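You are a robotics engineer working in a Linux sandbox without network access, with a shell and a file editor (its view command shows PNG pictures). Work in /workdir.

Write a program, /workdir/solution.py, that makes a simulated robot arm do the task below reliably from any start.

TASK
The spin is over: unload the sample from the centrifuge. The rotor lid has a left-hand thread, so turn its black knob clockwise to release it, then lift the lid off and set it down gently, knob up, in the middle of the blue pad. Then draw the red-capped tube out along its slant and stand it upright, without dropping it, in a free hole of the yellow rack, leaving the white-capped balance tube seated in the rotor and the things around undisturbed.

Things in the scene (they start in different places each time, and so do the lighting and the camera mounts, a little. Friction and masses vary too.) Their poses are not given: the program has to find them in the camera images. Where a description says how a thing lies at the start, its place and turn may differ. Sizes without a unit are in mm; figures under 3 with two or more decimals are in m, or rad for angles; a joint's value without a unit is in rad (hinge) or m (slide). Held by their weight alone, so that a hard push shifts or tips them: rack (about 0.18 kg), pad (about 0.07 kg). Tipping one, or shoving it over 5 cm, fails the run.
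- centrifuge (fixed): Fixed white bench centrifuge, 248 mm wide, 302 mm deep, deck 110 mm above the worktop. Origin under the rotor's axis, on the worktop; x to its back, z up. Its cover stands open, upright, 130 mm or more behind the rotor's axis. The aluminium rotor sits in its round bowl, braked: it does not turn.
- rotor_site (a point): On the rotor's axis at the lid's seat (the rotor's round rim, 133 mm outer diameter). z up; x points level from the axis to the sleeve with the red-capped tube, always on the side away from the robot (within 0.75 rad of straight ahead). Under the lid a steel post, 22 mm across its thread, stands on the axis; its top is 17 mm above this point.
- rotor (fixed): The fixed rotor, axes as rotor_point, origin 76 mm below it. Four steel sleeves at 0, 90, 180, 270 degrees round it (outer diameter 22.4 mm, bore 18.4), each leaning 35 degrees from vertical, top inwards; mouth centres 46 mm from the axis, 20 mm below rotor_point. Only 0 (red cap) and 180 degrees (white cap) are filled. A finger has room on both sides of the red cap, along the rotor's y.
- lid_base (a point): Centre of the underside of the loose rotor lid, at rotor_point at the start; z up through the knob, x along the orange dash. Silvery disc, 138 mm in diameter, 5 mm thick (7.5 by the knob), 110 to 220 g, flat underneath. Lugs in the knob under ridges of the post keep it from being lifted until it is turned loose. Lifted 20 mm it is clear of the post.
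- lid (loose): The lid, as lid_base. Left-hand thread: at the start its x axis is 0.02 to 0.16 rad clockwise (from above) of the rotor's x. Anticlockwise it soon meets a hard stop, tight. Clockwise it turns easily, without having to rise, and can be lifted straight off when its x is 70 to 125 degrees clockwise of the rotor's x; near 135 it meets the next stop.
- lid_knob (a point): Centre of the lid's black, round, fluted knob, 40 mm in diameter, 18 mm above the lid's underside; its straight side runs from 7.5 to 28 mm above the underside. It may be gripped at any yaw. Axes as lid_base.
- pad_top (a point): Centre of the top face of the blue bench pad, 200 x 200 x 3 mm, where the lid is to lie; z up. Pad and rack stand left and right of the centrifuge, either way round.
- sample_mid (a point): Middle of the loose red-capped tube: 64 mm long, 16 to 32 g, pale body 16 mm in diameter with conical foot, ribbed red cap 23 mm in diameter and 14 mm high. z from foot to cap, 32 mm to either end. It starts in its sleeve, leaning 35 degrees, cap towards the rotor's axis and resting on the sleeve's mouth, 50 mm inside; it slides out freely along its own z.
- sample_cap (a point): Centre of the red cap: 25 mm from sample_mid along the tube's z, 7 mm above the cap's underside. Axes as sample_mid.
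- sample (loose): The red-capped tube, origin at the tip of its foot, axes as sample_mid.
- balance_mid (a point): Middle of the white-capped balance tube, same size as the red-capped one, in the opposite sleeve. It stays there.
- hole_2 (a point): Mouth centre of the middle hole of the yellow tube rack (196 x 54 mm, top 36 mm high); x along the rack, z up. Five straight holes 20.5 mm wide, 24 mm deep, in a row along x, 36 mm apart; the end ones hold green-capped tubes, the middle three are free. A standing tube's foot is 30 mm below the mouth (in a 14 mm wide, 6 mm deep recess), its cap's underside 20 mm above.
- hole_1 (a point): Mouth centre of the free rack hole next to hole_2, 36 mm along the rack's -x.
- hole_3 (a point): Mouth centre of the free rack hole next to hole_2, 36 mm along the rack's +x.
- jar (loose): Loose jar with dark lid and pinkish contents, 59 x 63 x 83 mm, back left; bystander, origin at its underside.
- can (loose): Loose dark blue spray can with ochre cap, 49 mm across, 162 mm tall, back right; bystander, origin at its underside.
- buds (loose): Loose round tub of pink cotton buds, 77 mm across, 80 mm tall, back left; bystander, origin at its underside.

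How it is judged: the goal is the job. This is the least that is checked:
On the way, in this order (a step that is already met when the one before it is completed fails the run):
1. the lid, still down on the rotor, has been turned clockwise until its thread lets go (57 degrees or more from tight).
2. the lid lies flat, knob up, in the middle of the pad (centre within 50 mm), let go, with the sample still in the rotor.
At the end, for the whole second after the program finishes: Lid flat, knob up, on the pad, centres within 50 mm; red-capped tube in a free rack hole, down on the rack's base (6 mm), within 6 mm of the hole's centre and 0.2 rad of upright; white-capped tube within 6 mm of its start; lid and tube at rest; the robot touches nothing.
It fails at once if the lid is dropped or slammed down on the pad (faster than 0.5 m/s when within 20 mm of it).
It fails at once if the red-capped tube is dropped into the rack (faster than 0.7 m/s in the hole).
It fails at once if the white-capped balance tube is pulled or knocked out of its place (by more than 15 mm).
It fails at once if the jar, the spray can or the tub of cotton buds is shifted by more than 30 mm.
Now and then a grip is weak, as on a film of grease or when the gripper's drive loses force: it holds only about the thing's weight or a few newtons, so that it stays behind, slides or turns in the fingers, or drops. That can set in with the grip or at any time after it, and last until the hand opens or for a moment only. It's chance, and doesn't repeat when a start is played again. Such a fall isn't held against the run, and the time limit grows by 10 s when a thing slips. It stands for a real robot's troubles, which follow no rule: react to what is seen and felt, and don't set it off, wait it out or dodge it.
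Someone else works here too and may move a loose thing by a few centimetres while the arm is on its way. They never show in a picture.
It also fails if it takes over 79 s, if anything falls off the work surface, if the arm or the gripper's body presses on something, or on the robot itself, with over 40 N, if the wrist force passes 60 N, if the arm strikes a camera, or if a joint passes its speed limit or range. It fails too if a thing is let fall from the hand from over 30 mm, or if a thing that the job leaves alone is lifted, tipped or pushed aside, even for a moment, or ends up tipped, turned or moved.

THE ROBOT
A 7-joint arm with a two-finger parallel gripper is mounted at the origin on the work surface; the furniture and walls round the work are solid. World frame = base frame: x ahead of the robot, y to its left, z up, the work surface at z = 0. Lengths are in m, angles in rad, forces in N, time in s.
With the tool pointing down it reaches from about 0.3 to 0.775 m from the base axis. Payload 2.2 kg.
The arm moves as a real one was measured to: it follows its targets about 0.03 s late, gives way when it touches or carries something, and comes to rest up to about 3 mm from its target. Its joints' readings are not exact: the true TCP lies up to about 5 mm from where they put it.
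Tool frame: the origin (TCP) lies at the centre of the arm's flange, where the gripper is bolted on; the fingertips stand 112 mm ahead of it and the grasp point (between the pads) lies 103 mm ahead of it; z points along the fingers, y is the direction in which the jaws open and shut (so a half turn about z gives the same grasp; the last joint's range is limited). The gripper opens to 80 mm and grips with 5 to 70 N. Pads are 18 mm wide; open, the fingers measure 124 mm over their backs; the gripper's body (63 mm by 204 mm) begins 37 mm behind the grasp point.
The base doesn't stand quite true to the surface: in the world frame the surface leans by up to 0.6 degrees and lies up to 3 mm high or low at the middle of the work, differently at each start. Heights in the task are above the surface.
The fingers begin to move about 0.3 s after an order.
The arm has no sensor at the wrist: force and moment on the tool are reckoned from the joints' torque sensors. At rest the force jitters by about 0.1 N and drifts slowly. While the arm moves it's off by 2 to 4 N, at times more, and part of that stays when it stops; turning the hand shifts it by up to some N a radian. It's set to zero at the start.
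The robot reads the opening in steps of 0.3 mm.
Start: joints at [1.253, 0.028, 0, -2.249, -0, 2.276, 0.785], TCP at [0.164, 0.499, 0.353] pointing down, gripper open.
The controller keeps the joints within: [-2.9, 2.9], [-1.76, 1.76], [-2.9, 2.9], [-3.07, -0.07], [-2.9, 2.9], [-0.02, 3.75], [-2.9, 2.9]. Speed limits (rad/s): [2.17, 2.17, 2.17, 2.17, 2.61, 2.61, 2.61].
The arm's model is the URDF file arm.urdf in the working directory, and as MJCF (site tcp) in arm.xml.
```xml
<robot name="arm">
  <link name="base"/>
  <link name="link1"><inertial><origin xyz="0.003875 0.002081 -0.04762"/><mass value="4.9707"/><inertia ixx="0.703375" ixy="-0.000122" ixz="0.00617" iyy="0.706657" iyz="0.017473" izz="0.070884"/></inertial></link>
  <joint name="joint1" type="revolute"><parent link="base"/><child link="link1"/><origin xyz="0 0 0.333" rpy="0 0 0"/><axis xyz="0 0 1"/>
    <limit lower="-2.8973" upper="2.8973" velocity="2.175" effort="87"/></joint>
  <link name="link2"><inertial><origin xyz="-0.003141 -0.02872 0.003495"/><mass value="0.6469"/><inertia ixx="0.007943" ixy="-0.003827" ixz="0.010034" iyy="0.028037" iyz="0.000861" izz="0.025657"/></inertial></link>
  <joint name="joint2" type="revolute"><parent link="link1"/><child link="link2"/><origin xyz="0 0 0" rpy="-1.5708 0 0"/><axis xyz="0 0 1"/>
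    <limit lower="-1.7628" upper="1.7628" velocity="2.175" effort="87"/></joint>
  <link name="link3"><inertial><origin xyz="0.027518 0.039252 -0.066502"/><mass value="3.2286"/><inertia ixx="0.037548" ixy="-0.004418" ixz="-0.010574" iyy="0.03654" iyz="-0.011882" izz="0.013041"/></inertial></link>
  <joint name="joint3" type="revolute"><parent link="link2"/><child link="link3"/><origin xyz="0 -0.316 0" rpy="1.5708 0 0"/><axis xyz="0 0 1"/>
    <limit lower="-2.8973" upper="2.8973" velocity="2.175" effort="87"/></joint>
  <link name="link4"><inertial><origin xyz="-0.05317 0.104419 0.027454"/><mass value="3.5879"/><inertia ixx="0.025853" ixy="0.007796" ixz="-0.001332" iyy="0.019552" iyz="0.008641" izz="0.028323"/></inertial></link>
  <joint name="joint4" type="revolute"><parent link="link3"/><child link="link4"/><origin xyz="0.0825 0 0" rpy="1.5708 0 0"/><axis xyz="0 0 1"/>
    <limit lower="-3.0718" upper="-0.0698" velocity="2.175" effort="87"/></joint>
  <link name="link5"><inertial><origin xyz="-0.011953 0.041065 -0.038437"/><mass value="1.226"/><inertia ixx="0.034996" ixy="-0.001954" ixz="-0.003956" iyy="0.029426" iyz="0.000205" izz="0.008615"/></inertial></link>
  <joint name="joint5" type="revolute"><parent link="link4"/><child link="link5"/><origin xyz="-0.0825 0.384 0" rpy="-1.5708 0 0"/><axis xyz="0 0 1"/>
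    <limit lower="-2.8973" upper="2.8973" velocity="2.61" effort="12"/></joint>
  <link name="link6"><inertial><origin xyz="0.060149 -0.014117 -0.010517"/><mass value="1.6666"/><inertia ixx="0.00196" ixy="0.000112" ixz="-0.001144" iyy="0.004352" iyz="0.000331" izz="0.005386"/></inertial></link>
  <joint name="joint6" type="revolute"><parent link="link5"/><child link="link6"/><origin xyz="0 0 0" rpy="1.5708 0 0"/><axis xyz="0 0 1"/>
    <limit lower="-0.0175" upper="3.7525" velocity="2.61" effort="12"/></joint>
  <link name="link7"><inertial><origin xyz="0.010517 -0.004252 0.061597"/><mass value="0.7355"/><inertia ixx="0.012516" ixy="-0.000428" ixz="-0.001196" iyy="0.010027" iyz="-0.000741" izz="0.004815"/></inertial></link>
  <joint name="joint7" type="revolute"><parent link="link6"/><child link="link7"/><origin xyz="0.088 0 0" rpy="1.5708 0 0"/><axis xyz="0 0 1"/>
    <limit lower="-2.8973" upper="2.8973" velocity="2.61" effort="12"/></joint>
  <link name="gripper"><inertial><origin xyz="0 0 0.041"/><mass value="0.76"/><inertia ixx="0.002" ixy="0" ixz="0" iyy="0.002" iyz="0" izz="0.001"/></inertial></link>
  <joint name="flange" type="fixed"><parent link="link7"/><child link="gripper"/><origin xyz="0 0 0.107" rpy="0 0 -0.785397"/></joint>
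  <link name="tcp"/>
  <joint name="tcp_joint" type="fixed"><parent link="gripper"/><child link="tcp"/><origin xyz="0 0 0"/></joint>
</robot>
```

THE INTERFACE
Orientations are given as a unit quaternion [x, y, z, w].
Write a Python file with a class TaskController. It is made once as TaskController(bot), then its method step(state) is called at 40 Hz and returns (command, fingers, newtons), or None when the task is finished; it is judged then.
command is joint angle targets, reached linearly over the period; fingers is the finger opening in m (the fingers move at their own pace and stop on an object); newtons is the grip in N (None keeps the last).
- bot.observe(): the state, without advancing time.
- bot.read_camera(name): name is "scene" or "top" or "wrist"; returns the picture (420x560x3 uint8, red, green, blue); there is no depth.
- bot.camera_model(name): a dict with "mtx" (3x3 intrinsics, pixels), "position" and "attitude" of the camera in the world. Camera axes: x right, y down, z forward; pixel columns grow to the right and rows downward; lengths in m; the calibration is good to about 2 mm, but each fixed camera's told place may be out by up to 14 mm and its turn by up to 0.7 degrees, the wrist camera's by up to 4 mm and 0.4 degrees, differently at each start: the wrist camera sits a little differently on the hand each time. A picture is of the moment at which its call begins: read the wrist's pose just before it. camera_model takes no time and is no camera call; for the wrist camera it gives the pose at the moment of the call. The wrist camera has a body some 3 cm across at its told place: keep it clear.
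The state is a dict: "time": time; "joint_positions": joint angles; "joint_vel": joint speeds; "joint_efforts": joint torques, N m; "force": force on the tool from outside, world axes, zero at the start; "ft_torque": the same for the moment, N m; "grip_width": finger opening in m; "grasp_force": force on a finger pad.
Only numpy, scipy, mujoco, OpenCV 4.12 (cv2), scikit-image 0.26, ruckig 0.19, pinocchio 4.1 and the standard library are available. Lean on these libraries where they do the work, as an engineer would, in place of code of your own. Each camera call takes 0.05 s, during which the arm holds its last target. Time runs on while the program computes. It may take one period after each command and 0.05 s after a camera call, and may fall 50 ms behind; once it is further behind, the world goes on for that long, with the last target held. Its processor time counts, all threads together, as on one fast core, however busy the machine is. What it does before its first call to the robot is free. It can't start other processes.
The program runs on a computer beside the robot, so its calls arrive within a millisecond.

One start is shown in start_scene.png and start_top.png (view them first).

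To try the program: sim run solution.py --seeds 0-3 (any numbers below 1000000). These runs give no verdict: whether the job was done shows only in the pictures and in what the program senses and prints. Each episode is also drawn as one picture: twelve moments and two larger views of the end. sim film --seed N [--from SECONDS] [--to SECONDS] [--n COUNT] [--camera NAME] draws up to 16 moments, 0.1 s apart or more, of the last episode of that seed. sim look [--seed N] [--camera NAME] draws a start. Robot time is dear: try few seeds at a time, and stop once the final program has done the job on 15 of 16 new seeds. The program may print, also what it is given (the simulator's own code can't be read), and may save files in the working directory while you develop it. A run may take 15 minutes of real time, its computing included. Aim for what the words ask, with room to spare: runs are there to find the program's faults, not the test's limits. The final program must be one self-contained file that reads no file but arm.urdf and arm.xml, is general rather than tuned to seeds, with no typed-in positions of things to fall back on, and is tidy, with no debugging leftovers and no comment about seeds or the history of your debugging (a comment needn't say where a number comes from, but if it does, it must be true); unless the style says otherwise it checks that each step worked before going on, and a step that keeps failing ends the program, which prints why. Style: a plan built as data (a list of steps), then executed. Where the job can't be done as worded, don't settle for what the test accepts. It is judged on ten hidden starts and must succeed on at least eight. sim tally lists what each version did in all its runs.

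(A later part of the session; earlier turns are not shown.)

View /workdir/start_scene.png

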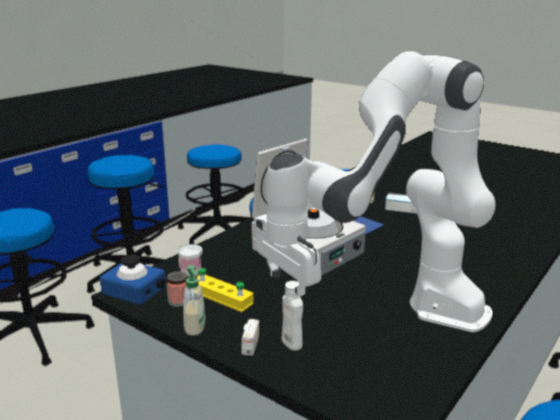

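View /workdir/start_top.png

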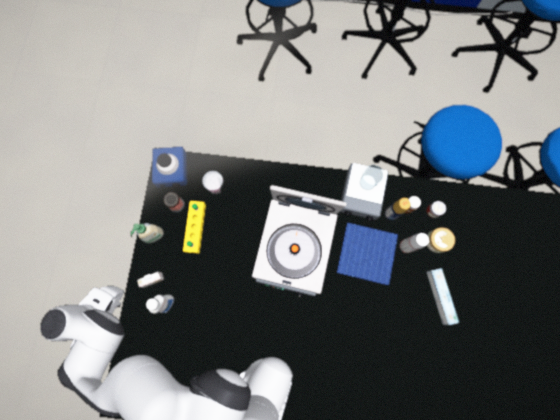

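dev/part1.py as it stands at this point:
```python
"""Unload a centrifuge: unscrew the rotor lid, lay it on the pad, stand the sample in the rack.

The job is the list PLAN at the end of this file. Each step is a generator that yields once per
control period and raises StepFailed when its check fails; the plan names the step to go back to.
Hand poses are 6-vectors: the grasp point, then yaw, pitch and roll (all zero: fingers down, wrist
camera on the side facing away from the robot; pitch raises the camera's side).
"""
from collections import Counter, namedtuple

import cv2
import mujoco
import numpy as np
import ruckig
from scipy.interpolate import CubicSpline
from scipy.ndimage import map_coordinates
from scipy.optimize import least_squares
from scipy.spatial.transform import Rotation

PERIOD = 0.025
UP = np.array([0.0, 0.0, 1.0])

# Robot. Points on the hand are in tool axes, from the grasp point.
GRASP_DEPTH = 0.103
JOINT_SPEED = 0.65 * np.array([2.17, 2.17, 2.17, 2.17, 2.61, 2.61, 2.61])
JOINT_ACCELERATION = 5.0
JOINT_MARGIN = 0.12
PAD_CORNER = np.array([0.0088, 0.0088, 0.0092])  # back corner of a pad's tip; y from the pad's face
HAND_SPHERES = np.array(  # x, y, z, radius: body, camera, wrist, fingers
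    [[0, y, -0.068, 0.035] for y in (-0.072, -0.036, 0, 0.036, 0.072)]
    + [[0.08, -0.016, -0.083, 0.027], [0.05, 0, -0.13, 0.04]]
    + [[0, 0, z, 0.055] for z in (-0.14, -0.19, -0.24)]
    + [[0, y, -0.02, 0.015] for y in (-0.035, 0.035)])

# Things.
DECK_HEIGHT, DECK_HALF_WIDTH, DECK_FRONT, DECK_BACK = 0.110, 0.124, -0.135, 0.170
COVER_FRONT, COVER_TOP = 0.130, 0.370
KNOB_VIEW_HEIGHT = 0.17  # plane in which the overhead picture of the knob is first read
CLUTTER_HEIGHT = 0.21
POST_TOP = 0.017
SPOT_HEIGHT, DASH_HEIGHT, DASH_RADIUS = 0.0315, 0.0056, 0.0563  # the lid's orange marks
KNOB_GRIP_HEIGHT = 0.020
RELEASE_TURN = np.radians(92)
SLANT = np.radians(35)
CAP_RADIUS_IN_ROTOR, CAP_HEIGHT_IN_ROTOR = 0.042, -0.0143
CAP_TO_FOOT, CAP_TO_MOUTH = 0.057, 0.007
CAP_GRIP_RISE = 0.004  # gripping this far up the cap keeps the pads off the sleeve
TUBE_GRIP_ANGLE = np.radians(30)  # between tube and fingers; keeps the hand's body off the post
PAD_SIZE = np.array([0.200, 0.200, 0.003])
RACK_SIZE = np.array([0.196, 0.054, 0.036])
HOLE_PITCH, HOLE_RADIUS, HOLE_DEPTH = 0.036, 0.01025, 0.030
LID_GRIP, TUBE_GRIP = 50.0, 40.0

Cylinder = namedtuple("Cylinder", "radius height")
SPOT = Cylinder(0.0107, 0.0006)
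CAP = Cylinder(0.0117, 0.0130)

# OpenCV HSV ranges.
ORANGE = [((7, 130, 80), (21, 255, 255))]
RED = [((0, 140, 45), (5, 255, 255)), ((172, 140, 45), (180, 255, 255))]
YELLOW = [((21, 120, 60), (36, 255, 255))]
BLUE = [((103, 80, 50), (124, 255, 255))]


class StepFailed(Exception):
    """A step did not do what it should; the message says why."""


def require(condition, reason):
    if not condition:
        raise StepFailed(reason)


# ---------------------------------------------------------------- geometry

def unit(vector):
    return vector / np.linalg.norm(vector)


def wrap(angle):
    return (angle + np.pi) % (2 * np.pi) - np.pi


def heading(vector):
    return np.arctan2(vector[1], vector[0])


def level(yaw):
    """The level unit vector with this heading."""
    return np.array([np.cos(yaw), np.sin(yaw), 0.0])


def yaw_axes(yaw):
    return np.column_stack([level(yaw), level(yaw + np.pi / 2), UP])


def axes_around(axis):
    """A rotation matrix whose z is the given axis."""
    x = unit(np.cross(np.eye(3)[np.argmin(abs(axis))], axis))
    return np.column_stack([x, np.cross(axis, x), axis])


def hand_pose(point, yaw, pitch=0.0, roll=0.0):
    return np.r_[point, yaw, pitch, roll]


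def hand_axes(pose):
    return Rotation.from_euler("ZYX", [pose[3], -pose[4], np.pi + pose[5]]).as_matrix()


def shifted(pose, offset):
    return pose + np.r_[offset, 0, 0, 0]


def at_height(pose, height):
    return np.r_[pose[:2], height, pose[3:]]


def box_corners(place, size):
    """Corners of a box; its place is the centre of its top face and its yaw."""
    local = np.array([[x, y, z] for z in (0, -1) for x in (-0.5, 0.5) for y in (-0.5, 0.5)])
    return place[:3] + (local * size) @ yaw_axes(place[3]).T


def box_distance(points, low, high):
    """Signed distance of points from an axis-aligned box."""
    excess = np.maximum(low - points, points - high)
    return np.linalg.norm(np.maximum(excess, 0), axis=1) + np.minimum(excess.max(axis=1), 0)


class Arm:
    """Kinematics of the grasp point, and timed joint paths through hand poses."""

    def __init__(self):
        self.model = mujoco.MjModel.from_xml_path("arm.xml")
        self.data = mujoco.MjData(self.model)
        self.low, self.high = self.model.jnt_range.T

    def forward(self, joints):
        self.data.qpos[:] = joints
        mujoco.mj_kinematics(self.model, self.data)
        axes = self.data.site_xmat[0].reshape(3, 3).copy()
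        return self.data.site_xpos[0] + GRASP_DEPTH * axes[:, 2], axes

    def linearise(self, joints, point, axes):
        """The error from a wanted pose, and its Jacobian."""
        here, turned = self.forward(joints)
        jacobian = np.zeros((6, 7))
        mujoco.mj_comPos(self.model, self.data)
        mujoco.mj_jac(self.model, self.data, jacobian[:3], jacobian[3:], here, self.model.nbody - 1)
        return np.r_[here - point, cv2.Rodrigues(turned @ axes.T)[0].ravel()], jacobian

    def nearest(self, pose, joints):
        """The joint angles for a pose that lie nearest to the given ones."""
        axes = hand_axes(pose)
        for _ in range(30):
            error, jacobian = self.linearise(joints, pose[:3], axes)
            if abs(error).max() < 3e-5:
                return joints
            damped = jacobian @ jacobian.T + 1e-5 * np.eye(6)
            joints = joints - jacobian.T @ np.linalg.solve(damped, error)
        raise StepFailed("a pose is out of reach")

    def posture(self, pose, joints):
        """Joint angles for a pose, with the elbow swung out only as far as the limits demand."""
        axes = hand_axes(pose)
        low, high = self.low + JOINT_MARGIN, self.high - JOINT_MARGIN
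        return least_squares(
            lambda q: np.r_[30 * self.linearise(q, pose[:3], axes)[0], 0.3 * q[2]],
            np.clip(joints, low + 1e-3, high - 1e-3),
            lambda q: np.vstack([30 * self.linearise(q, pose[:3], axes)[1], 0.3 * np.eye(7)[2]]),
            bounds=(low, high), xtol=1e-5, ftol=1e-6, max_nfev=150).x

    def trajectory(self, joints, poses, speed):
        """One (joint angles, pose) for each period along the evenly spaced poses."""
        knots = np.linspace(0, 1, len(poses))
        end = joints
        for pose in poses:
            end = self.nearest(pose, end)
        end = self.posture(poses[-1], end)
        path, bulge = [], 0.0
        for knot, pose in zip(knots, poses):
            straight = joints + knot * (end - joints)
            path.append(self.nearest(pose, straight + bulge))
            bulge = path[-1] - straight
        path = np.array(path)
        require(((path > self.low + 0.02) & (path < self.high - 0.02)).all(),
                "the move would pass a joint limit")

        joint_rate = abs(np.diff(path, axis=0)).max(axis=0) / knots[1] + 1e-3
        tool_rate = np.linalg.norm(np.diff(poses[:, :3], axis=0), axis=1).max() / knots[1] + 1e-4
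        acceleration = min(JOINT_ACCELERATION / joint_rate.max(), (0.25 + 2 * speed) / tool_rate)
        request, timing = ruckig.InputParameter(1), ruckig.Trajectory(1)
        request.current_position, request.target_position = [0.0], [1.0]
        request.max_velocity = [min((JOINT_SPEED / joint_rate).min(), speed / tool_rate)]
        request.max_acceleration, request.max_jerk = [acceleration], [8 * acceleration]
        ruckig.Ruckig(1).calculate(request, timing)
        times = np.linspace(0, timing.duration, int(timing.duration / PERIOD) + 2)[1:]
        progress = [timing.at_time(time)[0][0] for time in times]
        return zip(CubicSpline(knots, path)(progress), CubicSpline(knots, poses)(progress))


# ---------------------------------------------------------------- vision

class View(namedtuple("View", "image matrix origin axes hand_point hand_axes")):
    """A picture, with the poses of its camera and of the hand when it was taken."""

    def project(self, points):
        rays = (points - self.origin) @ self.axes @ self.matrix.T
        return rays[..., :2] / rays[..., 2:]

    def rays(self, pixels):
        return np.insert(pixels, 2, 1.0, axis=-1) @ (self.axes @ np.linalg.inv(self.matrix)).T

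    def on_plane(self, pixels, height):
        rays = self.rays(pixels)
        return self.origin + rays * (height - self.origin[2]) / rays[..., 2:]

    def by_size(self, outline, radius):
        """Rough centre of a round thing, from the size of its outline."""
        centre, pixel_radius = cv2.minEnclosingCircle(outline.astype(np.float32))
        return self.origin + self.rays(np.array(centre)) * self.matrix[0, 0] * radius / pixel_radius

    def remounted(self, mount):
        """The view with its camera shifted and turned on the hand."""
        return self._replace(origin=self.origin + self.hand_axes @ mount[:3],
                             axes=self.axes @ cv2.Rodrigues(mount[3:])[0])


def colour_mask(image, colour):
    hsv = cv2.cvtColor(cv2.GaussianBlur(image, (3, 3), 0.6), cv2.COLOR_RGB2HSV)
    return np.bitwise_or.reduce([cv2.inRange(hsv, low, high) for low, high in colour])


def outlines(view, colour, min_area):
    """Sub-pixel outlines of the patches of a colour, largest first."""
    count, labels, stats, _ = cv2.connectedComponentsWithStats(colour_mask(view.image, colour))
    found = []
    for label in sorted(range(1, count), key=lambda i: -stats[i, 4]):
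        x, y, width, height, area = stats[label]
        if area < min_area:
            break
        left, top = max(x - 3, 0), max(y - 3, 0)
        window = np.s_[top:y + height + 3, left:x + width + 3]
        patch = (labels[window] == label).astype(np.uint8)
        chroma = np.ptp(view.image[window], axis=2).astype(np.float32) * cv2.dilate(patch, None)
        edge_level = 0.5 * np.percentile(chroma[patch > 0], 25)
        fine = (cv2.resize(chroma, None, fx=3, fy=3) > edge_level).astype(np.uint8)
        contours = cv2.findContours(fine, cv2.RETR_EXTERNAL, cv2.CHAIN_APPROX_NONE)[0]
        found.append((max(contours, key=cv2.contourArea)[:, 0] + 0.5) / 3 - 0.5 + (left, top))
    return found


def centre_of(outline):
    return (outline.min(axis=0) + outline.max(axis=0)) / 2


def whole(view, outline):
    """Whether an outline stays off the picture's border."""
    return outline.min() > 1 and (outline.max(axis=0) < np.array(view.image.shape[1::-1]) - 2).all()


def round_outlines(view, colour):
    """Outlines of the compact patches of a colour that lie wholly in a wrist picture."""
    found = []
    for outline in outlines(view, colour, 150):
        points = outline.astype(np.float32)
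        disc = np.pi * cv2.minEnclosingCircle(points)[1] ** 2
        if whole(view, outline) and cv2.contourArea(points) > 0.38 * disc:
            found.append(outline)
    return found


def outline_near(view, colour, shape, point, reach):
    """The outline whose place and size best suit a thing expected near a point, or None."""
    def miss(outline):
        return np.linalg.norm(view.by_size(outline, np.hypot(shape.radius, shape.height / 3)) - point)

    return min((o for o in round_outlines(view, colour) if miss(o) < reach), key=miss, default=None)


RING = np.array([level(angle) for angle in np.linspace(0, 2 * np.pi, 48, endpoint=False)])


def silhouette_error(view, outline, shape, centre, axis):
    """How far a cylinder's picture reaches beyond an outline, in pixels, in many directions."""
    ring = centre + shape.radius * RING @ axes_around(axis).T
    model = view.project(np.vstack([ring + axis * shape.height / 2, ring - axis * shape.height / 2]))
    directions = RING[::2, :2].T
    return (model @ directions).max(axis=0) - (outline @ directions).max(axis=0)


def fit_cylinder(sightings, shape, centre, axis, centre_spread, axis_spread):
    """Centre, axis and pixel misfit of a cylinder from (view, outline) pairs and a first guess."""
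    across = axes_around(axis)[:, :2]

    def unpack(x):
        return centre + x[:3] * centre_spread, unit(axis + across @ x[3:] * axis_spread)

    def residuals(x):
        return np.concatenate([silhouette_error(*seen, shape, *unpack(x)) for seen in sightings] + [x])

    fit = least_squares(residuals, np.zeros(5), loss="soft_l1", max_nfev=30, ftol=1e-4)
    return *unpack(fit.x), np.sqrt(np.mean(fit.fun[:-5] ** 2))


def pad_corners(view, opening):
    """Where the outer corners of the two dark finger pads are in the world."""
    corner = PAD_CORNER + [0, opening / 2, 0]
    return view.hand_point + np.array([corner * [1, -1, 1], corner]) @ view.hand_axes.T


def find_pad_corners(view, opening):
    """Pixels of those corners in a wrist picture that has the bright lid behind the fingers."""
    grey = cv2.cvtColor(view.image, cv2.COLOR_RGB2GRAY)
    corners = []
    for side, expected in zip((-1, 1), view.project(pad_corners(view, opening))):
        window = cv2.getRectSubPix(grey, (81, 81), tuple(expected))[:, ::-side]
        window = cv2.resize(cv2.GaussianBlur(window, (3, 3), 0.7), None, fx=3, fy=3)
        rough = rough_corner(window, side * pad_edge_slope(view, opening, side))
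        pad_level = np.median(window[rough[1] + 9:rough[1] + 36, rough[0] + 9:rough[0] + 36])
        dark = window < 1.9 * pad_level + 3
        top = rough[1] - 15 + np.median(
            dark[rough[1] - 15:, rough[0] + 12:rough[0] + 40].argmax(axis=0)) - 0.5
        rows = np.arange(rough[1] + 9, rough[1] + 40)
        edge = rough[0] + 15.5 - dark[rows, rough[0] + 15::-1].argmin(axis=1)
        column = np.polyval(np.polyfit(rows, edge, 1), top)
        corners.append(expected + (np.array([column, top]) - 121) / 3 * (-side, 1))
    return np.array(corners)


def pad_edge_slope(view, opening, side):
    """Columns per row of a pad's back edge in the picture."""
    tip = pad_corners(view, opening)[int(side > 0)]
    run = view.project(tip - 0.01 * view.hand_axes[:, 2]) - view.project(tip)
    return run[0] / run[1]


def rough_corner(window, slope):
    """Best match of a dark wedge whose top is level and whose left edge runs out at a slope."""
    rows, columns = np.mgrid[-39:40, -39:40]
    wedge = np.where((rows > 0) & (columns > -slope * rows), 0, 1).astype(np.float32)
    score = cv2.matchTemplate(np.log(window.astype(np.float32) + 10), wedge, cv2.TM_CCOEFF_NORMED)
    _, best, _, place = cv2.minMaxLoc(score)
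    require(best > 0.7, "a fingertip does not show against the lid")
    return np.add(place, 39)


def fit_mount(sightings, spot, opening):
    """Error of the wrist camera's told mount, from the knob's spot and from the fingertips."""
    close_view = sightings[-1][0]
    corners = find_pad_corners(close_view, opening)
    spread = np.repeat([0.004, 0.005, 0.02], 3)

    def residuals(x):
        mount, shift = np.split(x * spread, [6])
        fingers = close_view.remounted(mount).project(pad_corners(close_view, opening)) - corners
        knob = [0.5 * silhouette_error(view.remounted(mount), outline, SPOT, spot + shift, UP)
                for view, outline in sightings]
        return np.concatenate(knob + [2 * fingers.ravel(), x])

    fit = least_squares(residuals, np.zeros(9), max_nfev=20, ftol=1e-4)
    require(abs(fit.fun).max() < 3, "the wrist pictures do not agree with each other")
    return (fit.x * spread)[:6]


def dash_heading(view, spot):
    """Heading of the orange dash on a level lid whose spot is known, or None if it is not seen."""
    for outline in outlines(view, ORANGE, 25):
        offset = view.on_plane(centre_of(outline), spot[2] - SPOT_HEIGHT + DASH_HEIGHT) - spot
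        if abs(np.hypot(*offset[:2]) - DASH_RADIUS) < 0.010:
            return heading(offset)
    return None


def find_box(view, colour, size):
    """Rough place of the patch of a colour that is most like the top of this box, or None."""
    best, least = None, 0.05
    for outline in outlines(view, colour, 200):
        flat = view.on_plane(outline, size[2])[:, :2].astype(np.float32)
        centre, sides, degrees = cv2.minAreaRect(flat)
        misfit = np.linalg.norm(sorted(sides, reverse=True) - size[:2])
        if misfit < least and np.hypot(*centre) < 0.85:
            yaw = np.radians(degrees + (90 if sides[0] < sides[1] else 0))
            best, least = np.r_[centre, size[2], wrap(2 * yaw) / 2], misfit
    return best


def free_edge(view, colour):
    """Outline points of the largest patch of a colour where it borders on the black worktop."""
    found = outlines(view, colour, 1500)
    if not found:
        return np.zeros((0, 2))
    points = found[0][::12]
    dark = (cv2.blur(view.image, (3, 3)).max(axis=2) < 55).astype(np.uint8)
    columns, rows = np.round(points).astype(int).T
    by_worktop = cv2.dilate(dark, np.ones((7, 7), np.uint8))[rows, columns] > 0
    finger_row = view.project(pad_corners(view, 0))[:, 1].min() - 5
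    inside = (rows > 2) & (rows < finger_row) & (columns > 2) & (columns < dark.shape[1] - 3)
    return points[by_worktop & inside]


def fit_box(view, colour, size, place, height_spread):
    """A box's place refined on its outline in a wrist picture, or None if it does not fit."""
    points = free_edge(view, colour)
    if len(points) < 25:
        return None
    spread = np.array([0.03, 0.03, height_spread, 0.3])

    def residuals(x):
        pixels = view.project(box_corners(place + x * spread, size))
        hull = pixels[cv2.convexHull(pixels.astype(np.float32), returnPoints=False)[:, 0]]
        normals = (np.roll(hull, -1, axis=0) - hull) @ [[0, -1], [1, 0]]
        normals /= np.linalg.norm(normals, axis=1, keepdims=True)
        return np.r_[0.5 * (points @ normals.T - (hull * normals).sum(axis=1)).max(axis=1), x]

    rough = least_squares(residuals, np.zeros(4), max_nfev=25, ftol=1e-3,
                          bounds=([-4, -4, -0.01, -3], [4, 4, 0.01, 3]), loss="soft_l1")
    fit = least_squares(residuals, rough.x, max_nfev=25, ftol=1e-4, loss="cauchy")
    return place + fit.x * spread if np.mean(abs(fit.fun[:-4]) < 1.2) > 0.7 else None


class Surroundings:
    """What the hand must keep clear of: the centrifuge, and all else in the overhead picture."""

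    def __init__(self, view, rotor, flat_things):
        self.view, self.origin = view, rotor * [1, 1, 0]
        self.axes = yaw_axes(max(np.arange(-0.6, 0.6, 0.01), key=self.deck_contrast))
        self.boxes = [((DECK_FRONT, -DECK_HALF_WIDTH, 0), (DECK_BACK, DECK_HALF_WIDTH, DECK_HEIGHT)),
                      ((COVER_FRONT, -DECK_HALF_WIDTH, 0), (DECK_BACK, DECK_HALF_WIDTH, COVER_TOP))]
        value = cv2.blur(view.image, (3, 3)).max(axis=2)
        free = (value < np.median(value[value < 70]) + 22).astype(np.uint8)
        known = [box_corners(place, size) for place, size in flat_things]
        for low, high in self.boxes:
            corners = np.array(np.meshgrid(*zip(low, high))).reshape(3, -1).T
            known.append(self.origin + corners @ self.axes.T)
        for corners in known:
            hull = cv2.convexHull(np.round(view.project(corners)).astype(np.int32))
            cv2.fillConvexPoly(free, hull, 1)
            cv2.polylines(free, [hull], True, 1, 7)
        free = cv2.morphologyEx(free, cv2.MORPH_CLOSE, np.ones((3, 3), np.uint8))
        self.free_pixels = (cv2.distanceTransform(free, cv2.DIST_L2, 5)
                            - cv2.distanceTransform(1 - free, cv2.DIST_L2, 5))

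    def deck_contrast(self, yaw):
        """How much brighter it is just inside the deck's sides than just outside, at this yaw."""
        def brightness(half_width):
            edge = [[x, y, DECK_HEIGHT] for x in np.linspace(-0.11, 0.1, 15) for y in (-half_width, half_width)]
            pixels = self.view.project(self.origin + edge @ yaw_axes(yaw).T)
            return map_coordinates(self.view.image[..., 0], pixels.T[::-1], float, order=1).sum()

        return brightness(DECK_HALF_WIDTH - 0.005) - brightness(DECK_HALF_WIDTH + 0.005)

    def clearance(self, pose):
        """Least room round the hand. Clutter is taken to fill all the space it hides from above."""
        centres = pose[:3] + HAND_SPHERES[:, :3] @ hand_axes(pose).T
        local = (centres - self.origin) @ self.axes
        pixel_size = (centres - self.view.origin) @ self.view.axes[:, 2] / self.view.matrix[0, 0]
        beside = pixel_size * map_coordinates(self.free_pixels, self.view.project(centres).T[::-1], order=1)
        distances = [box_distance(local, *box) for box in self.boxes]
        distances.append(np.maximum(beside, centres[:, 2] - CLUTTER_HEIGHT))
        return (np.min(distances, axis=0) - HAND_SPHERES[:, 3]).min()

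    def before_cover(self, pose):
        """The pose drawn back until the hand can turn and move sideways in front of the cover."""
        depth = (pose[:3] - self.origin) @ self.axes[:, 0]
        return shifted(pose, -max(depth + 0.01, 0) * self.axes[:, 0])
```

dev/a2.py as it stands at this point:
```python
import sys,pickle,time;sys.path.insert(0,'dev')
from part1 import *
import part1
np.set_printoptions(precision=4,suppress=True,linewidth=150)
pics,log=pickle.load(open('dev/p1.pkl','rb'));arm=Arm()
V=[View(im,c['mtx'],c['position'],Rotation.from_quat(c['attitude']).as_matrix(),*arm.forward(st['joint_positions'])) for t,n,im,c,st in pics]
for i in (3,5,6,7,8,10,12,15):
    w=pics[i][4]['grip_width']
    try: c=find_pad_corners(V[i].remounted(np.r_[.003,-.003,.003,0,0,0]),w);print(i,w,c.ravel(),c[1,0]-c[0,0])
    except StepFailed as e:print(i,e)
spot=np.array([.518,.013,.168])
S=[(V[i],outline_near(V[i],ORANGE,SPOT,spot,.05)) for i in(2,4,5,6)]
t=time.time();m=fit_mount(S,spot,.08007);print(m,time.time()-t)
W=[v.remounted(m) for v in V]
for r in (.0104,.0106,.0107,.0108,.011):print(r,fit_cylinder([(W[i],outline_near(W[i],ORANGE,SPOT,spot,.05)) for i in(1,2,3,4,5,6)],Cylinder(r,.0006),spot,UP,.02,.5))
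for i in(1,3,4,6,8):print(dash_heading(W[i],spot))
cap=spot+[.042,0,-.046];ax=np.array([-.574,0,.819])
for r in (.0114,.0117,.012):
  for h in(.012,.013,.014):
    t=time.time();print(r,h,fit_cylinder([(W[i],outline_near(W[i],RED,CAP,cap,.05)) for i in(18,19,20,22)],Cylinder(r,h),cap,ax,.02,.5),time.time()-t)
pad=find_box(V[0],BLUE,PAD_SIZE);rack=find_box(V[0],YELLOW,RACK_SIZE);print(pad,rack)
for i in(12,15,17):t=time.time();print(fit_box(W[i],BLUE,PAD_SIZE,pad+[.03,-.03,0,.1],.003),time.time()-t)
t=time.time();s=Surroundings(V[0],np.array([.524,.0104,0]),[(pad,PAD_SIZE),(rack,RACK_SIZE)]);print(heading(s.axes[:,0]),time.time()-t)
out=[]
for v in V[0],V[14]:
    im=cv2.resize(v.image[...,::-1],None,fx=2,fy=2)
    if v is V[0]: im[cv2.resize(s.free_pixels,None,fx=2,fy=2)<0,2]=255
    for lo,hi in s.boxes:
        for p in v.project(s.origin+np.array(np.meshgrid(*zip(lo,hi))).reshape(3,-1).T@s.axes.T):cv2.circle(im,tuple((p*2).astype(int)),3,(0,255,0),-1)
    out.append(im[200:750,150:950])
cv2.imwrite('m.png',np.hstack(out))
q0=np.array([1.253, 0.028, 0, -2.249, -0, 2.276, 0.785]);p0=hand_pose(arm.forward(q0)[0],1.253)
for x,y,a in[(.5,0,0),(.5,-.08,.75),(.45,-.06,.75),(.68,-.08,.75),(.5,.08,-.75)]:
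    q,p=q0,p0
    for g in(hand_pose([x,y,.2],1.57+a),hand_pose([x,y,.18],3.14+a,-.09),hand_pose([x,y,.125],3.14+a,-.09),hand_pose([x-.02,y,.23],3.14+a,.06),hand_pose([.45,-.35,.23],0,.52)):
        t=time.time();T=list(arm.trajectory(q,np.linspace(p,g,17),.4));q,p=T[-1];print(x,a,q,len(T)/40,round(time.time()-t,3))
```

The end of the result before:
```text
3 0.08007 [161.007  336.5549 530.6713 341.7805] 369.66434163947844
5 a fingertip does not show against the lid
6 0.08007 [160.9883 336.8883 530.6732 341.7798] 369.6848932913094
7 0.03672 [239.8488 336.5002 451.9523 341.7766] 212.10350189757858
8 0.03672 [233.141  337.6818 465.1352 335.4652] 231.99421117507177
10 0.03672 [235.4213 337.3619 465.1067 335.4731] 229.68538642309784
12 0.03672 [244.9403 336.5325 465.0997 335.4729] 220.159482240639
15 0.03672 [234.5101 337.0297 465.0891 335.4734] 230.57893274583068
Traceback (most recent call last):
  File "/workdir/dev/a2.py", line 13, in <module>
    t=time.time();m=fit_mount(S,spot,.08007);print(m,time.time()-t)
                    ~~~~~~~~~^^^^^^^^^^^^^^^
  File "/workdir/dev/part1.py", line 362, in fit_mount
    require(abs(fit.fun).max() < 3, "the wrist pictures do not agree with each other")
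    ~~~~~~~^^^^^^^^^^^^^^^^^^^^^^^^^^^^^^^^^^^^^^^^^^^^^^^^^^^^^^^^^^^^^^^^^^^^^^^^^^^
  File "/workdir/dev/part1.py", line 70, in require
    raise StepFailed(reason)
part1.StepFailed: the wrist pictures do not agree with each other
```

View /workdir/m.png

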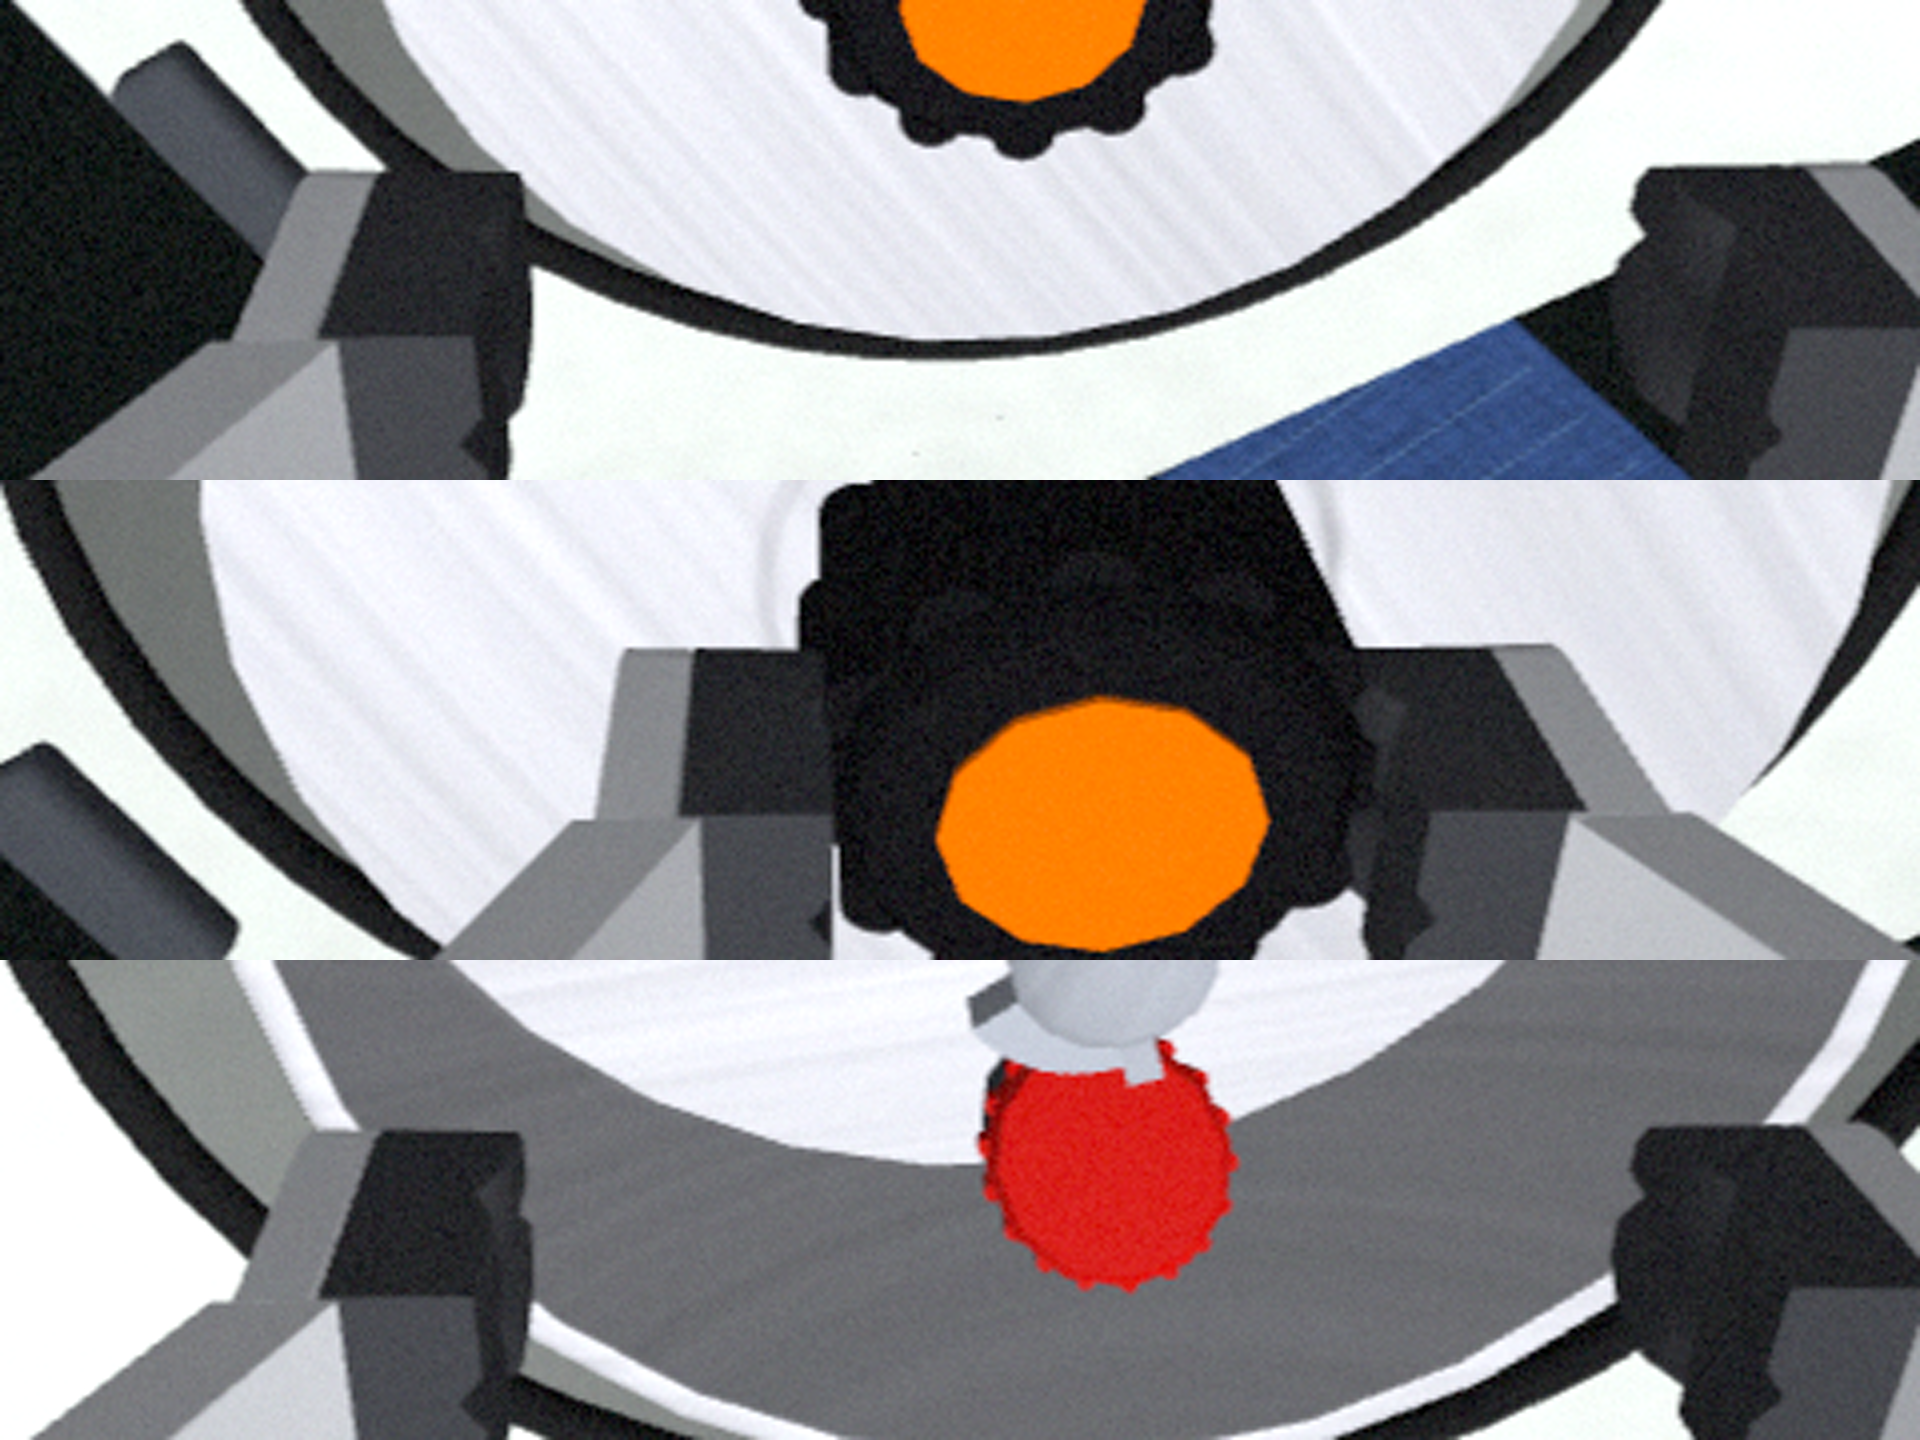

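```bash
cd /workdir; python3 - <<'E'
s=open('dev/part1.py').read()
a=s.index('def find_pad_corners');b=s.index('def fit_mount')
s=s[:a]+'''def find_pad_corners(view, opening):
    """Pixels of those corners in a wrist picture that has the bright lid behind the fingers."""
    grey = cv2.GaussianBlur(view.image.mean(axis=2, dtype=np.float32), (3, 3), 0.7)
    rows, columns = np.mgrid[-90:91, -90:91] / 3
    corners = []
    for side, tip in zip((-1, 1), pad_corners(view, opening)):
        expected = view.project(tip)
        run = view.project(tip - 0.01 * view.hand_axes[:, 2]) - expected
        inward = side * (rows * run[0] / run[1] - columns)
        top_edge = -np.sign(rows) * ((abs(rows) < 2) & (inward > 3) & (inward < 18))
        back_edge = -np.sign(inward) * ((abs(inward) < 2) & (rows > 3) & (rows < 28))
        kernel = top_edge / abs(top_edge).sum() + back_edge / abs(back_edge).sum()
        window = cv2.resize(cv2.getRectSubPix(grey, (121, 121), tuple(expected)), None, fx=3, fy=3)
        # Brightness ratios single out the dark pad; differences then place its edges unbiased.
        ratio, difference = (cv2.matchTemplate(picture, kernel.astype(np.float32), cv2.TM_CCORR)
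                             for picture in (np.log(window + 5), window))
        require(ratio.max() > 0.4, "a fingertip does not show against the lid")
        place = cv2.minMaxLoc(difference, (ratio > 0.85 * ratio.max()).astype(np.uint8))[3]
        corners.append(expected + (np.array(place) - 91) / 3)
    return np.array(corners)


'''+s[b:]
open('dev/part1.py','w').write(s)
E
python3 dev/a2.py
```

View /workdir/m.png

```text
3 0.08007 [174.1736 342.0549 530.7913 340.9472] 356.617634650231
5 0.08007 [192.4806 342.365  530.7554 340.923 ] 338.2747785351496
6 0.08007 [174.1549 342.055  530.7856 340.9465] 356.63065942034154
7 0.03672 [253.0155 341.6669 452.193  341.2766] 199.1774938330624
8 0.03672 [253.1217 341.6818 452.3019 341.2985] 199.1802326804481
10 0.03672 [253.0911 341.6953 452.2733 341.3065] 199.18229502524832
12 0.03672 [253.0731 341.6992 452.2664 341.3062] 199.19328600407985
15 0.03672 [253.0604 341.6964 452.2557 341.3068] 199.19533059529306
[ 0.0028 -0.0039  0.0045  0.0035  0.0022  0.0015] 0.029931306838989258
0.0104 (array([0.518 , 0.0132, 0.1659]), array([-0.0011,  0.0394,  0.9992]), np.float64(0.9088101387382035))
0.0106 (array([0.518 , 0.0131, 0.1658]), array([-0.0031,  0.0085,  1.    ]), np.float64(0.5539767746995774))
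0.0107 (array([0.518 , 0.013 , 0.1657]), array([-0.0045, -0.0059,  1.    ]), np.float64(0.43033116458167053))
0.0108 (array([0.518 , 0.013 , 0.1657]), array([-0.006 , -0.0198,  0.9998]), np.float64(0.3891932306968752))
0.011 (array([0.5179, 0.0129, 0.1656]), array([-0.0096, -0.047 ,  0.9988]), np.float64(0.5851204075829123))
-0.056775347984749105
-0.053649236274771445
-0.06576320978984226
-0.0431662831269876
-1.6244244809535022
0.0114 0.012 (array([0.559 , 0.0199, 0.1196]), array([-0.5622, -0.1202,  0.8182]), np.float64(1.0259427692754362)) 0.04065203666687012
0.0114 0.013 (array([0.559 , 0.0198, 0.1195]), array([-0.5615, -0.1204,  0.8187]), np.float64(1.3147352928434435)) 0.03523969650268555
0.0114 0.014 (array([0.5593, 0.0196, 0.119 ]), array([-0.562 , -0.0873,  0.8225]), np.float64(1.7367206966461122)) 0.03565216064453125
0.0117 0.012 (array([0.559 , 0.0197, 0.1194]), array([-0.5617, -0.1096,  0.82  ]), np.float64(1.4789184778312883)) 0.035719871520996094
0.0117 0.013 (array([0.5592, 0.0195, 0.1191]), array([-0.563 , -0.0967,  0.8207]), np.float64(1.8389911281331124)) 0.04242420196533203
0.0117 0.014 (array([0.5602, 0.0192, 0.1176]), array([-0.5176,  0.1738,  0.8378]), np.float64(2.6692526033711106)) 0.047617435455322266
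0.012 0.012 (array([0.5592, 0.0194, 0.119 ]), array([-0.5618, -0.097 ,  0.8216]), np.float64(2.080368561339049)) 0.029203414916992188
0.012 0.013 (array([0.5595, 0.0192, 0.1185]), array([-0.563 , -0.0707,  0.8234]), np.float64(2.4674094578689325)) 0.02988123893737793
0.012 0.014 (array([0.5605, 0.019 , 0.117 ]), array([-0.4932,  0.2901,  0.8201]), np.float64(3.266736719429988)) 0.043044328689575195
[ 0.4154 -0.3282  0.003   0.1061] [0.5335 0.3921 0.036  0.0503]
[ 0.4158 -0.3281  0.0017  0.1203] 0.01749730110168457
[ 0.4141 -0.3267  0.0029  0.1213] 0.030211925506591797
[ 0.416  -0.3281  0.0008  0.1223] 0.020461082458496094
-0.12999999999999956 0.014378070831298828
0.5 0 [ 0.0059  0.0467 -0.0059 -2.3765  0.0004  2.4232 -0.7849] 2.025 0.007
0.5 0 [-0.0011  0.0595  0.0011 -2.4542 -0.0004  2.6037 -2.3543] 1.525 0.004
0.5 0 [-0.      0.1923  0.     -2.464  -0.0004  2.7463 -2.3543] 0.6 0.003
0.5 0 [-0.0001 -0.0365  0.     -2.3738  0.0001  2.2772 -2.3547] 0.8 0.004
0.5 0 [-0.6701  0.0882  0.0004 -2.3381  0.8425  2.7155 -0.6125] 1.75 0.005
0.5 0.75 [-0.1486  0.0632 -0.01   -2.3548  0.0009  2.418  -1.6939] 2.2 0.006
Traceback (most recent call last):
  File "/workdir/dev/a2.py", line 36, in <module>
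    t=time.time();T=list(arm.trajectory(q,np.linspace(p,g,17),.4));q,p=T[-1];print(x,a,q,len(T)/40,round(time.time()-t,3))
                         ~~~~~~~~~~~~~~^^^^^^^^^^^^^^^^^^^^^^^^^^
  File "/workdir/dev/part1.py", line 186, in trajectory
    require(((path > self.low + 0.02) & (path < self.high - 0.02)).all(),
    ~~~~~~~^^^^^^^^^^^^^^^^^^^^^^^^^^^^^^^^^^^^^^^^^^^^^^^^^^^^^^^^^^^^^^
  File "/workdir/dev/part1.py", line 70, in require
    raise StepFailed(reason)
part1.StepFailed: the move would pass a joint limit
```

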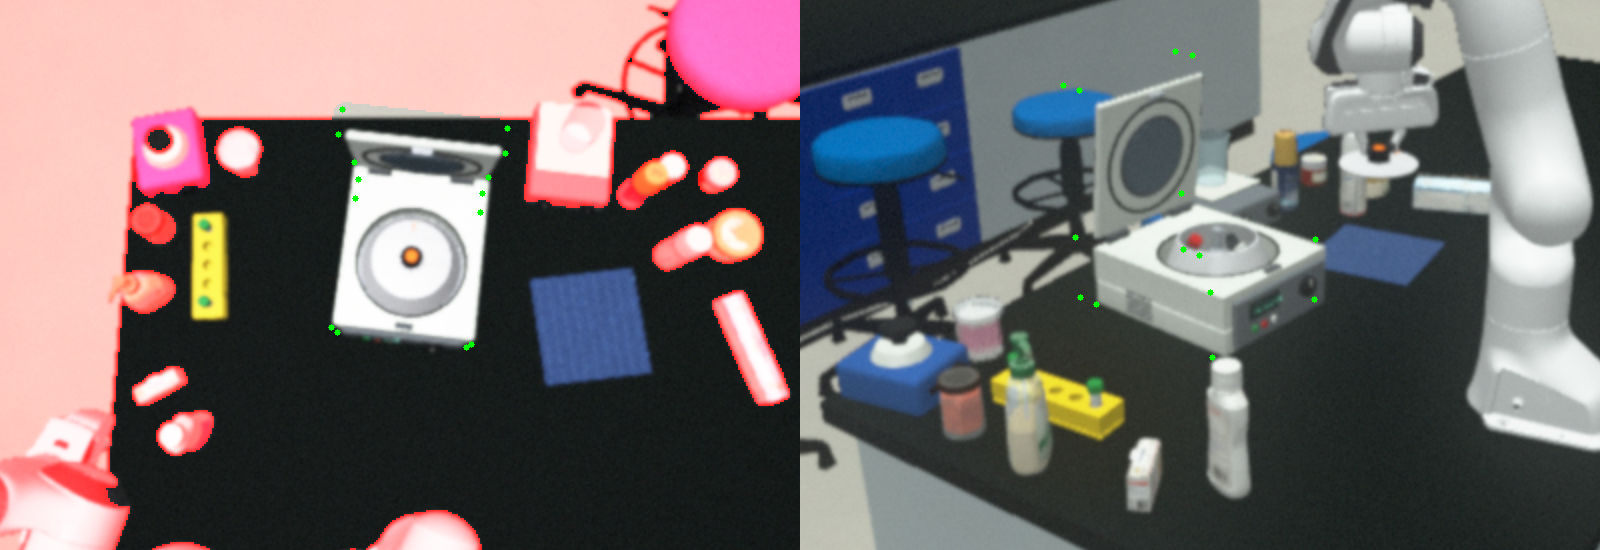

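```bash
cd /workdir; sed -i 's/\[0.0088, 0.0088, 0.0092\]/[0.0088, 0.0090, 0.0092]/; s/Cylinder(0.0117, 0.0130)/Cylinder(0.0112, 0.0125)/; s/0.130, 0.370/0.130, 0.350/; s/np.radians(92)/np.radians(89)/' dev/part1.py
sed -i 's/for r in (.0114,.0117,.012)/for r in (.0108,.011,.0112)/; /^q0=/,$d' dev/a2.py; python3 dev/a2.py | sed -n '9,28p'
cat > dev/a3.py <<'E'
import sys,pickle,time;sys.path.insert(0,'dev')
import part1
from part1 import *
np.set_printoptions(precision=2,suppress=True,linewidth=150)
part1.require=lambda c,r: c or print('!!',r)
arm=Arm()
q0=np.array([1.253, 0.028, 0, -2.249, -0, 2.276, 0.785]);p0=hand_pose(arm.forward(q0)[0],1.253)
for x,y,a in[(.5,-.08,.75),(.5,-.0,.5),(.46,-.06,.75),(.68,-.08,.75),(.55,0,.6)]:
    q,p=q0,p0
    for g in(hand_pose([x,y,.2],1.57+a),hand_pose([x,y,.18],3.14+a,-.09),hand_pose([x,y,.125],3.14+a,-.09),hand_pose([x-.02,y,.16],3.14+a,.06),hand_pose([x-.02,y,.23],3.14+a,.06),hand_pose([.45,-.35,.23],0,.52)):
        t=time.time();T=list(arm.trajectory(q,np.linspace(p,g,17),.4));q,p=T[-1];print(x,a,q,len(T)/40,round(time.time()-t,3),min(t[0][6] for t in T).round(2))
E
python3 dev/a3.py
```

```text
[ 0.0032 -0.004   0.0043  0.0024  0.0026  0.0014] 0.029372692108154297
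0.0104 (array([0.518 , 0.0132, 0.1659]), array([-0.0009,  0.0445,  0.999 ]), np.float64(0.962587599385547))
0.0106 (array([0.518 , 0.0131, 0.1658]), array([-0.0027,  0.0133,  0.9999]), np.float64(0.6002946150222459))
0.0107 (array([0.518 , 0.0131, 0.1658]), array([-0.0038, -0.0011,  1.    ]), np.float64(0.4652212802058911))
0.0108 (array([0.518 , 0.013 , 0.1658]), array([-0.0049, -0.0151,  0.9999]), np.float64(0.400929943283079))
0.011 (array([0.518 , 0.013 , 0.1657]), array([-0.0081, -0.0425,  0.9991]), np.float64(0.5543807726978129))
-0.05632279437197856
-0.053178010750960104
-0.06508256390607149
-0.04287697899925688
-1.6242016357913474
0.0108 0.012 (array([0.5589, 0.0203, 0.1201]), array([-0.5585, -0.0558,  0.8277]), np.float64(1.3553605526126091)) 0.0314786434173584
0.0108 0.013 (array([0.5588, 0.0204, 0.1202]), array([-0.5451, -0.1845,  0.8178]), np.float64(1.1382066702779519)) 0.04497718811035156
0.0108 0.014 (array([0.5589, 0.0203, 0.12  ]), array([-0.5357, -0.2325,  0.8117]), np.float64(1.1312898356542358)) 0.03740072250366211
0.011 0.012 (array([0.559 , 0.0202, 0.1199]), array([-0.5581, -0.0802,  0.8259]), np.float64(1.0758534149052645)) 0.029473304748535156
0.011 0.013 (array([0.5589, 0.0203, 0.1199]), array([-0.5598, -0.1516,  0.8146]), np.float64(1.0026792328999943)) 0.037152767181396484
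0.011 0.014 (array([0.5589, 0.0202, 0.1199]), array([-0.5431, -0.2005,  0.8154]), np.float64(1.1854324791061952)) 0.05438971519470215
0.0112 0.012 (array([0.559 , 0.0201, 0.1198]), array([-0.5643, -0.1227,  0.8164]), np.float64(0.9320721071803157)) 0.035971641540527344
0.0112 0.013 (array([0.559 , 0.0201, 0.1198]), array([-0.5611, -0.1391,  0.816 ]), np.float64(1.0464474964757453)) 0.036340951919555664
0.0112 0.014 (array([0.5592, 0.0199, 0.1195]), array([-0.5618, -0.1272,  0.8174]), np.float64(1.38260649605823)) 0.04861021041870117
0.5 0.75 [-0.15  0.06 -0.01 -2.35  0.    2.42 -1.69] 2.2 0.008 -1.69
!! the move would pass a joint limit
0.5 0.75 [-1.51  0.36  1.31 -2.39 -0.46  2.49 -2.96] 1.55 0.006 -2.96
!! the move would pass a joint limit
0.5 0.75 [-1.35  0.53  1.12 -2.37 -0.74  2.54 -2.78] 0.65 0.005 -2.96
0.5 0.75 [-1.47  0.43  1.3  -2.37 -0.67  2.34 -2.78] 0.55 0.004 -2.78
0.5 0.75 [-1.74  0.5   1.64 -2.33 -0.66  2.14 -2.78] 0.725 0.004 -2.78
0.5 0.75 [-0.76  0.09  0.09 -2.34  0.83  2.72 -0.6 ] 1.9 0.007 -2.78
0.5 0.5 [ 0.01  0.05 -0.01 -2.38  0.    2.42 -1.28] 2.025 0.006 -1.28
0.5 0.5 [-1.03  0.12  1.01 -2.45 -0.1   2.58 -2.79] 1.4 0.005 -2.79
0.5 0.5 [-0.51  0.22  0.48 -2.45 -0.13  2.73 -2.78] 0.825 0.006 -2.79
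0.5 0.5 [-0.28  0.1   0.28 -2.42 -0.09  2.47 -2.78] 0.6 0.004 -2.79
0.5 0.5 [ 0.7  -0.05 -0.69 -2.38 -0.08  2.28 -2.79] 1.125 0.005 -2.82
0.5 0.5 [-0.67  0.09 -0.   -2.34  0.84  2.72 -0.61] 2.05 0.007 -2.79
0.46 0.75 [-0.12 -0.05 -0.01 -2.5  -0.    2.45 -1.66] 2.1 0.006 -1.66
!! the move would pass a joint limit
0.46 0.75 [ 1.32 -0.24 -1.51 -2.54 -0.31  2.56 -3.04] 1.65 0.006 -3.04
!! the move would pass a joint limit
0.46 0.75 [ 1.44 -1.49 -1.6  -2.43 -1.54  1.75 -2.38] 1.45 0.012 -3.04
0.46 0.75 [ 1.5  -1.64 -1.45 -2.42 -1.53  1.38 -2.33] 0.7 0.005 -2.38
0.46 0.75 [ 1.55 -1.64 -1.27 -2.38 -1.4   1.25 -2.31] 0.675 0.005 -2.33
0.46 0.75 [ 0.95 -1.63 -1.47 -2.27 -1.59  1.97  0.87] 2.875 0.006 -2.31
0.68 0.75 [-0.1   0.54 -0.02 -1.63  0.01  2.18 -1.66] 2.45 0.007 -1.66
0.68 0.75 [-0.96  0.88  1.05 -1.66 -0.8   2.11 -2.8 ] 1.25 0.005 -2.8
0.68 0.75 [-0.91  0.94  0.96 -1.66 -0.84  2.2  -2.78] 0.6 0.004 -2.8
0.68 0.75 [-0.86  0.82  0.94 -1.66 -0.78  2.03 -2.78] 0.55 0.004 -2.78
0.68 0.75 [-0.95  0.81  1.11 -1.62 -0.79  1.88 -2.78] 0.675 0.004 -2.78
0.68 0.75 [-0.63  0.09 -0.04 -2.34  0.85  2.71 -0.62] 2.125 0.006 -2.78
0.55 0.6 [ 0.01  0.18 -0.01 -2.2   0.    2.38 -1.39] 2.1 0.008 -1.39
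0.55 0.6 [-0.86  0.28  0.85 -2.26 -0.27  2.51 -2.78] 1.325 0.005 -2.78
0.55 0.6 [-0.59  0.36  0.56 -2.27 -0.28  2.64 -2.78] 0.65 0.005 -2.78
0.55 0.6 [-0.51  0.25  0.52 -2.25 -0.24  2.4  -2.78] 0.6 0.004 -2.78
0.55 0.6 [-0.97  0.17  1.   -2.2  -0.23  2.24 -2.78] 0.775 0.005 -2.78
0.55 0.6 [-0.64  0.09 -0.03 -2.34  0.85  2.71 -0.62] 2.1 0.005 -2.78
```

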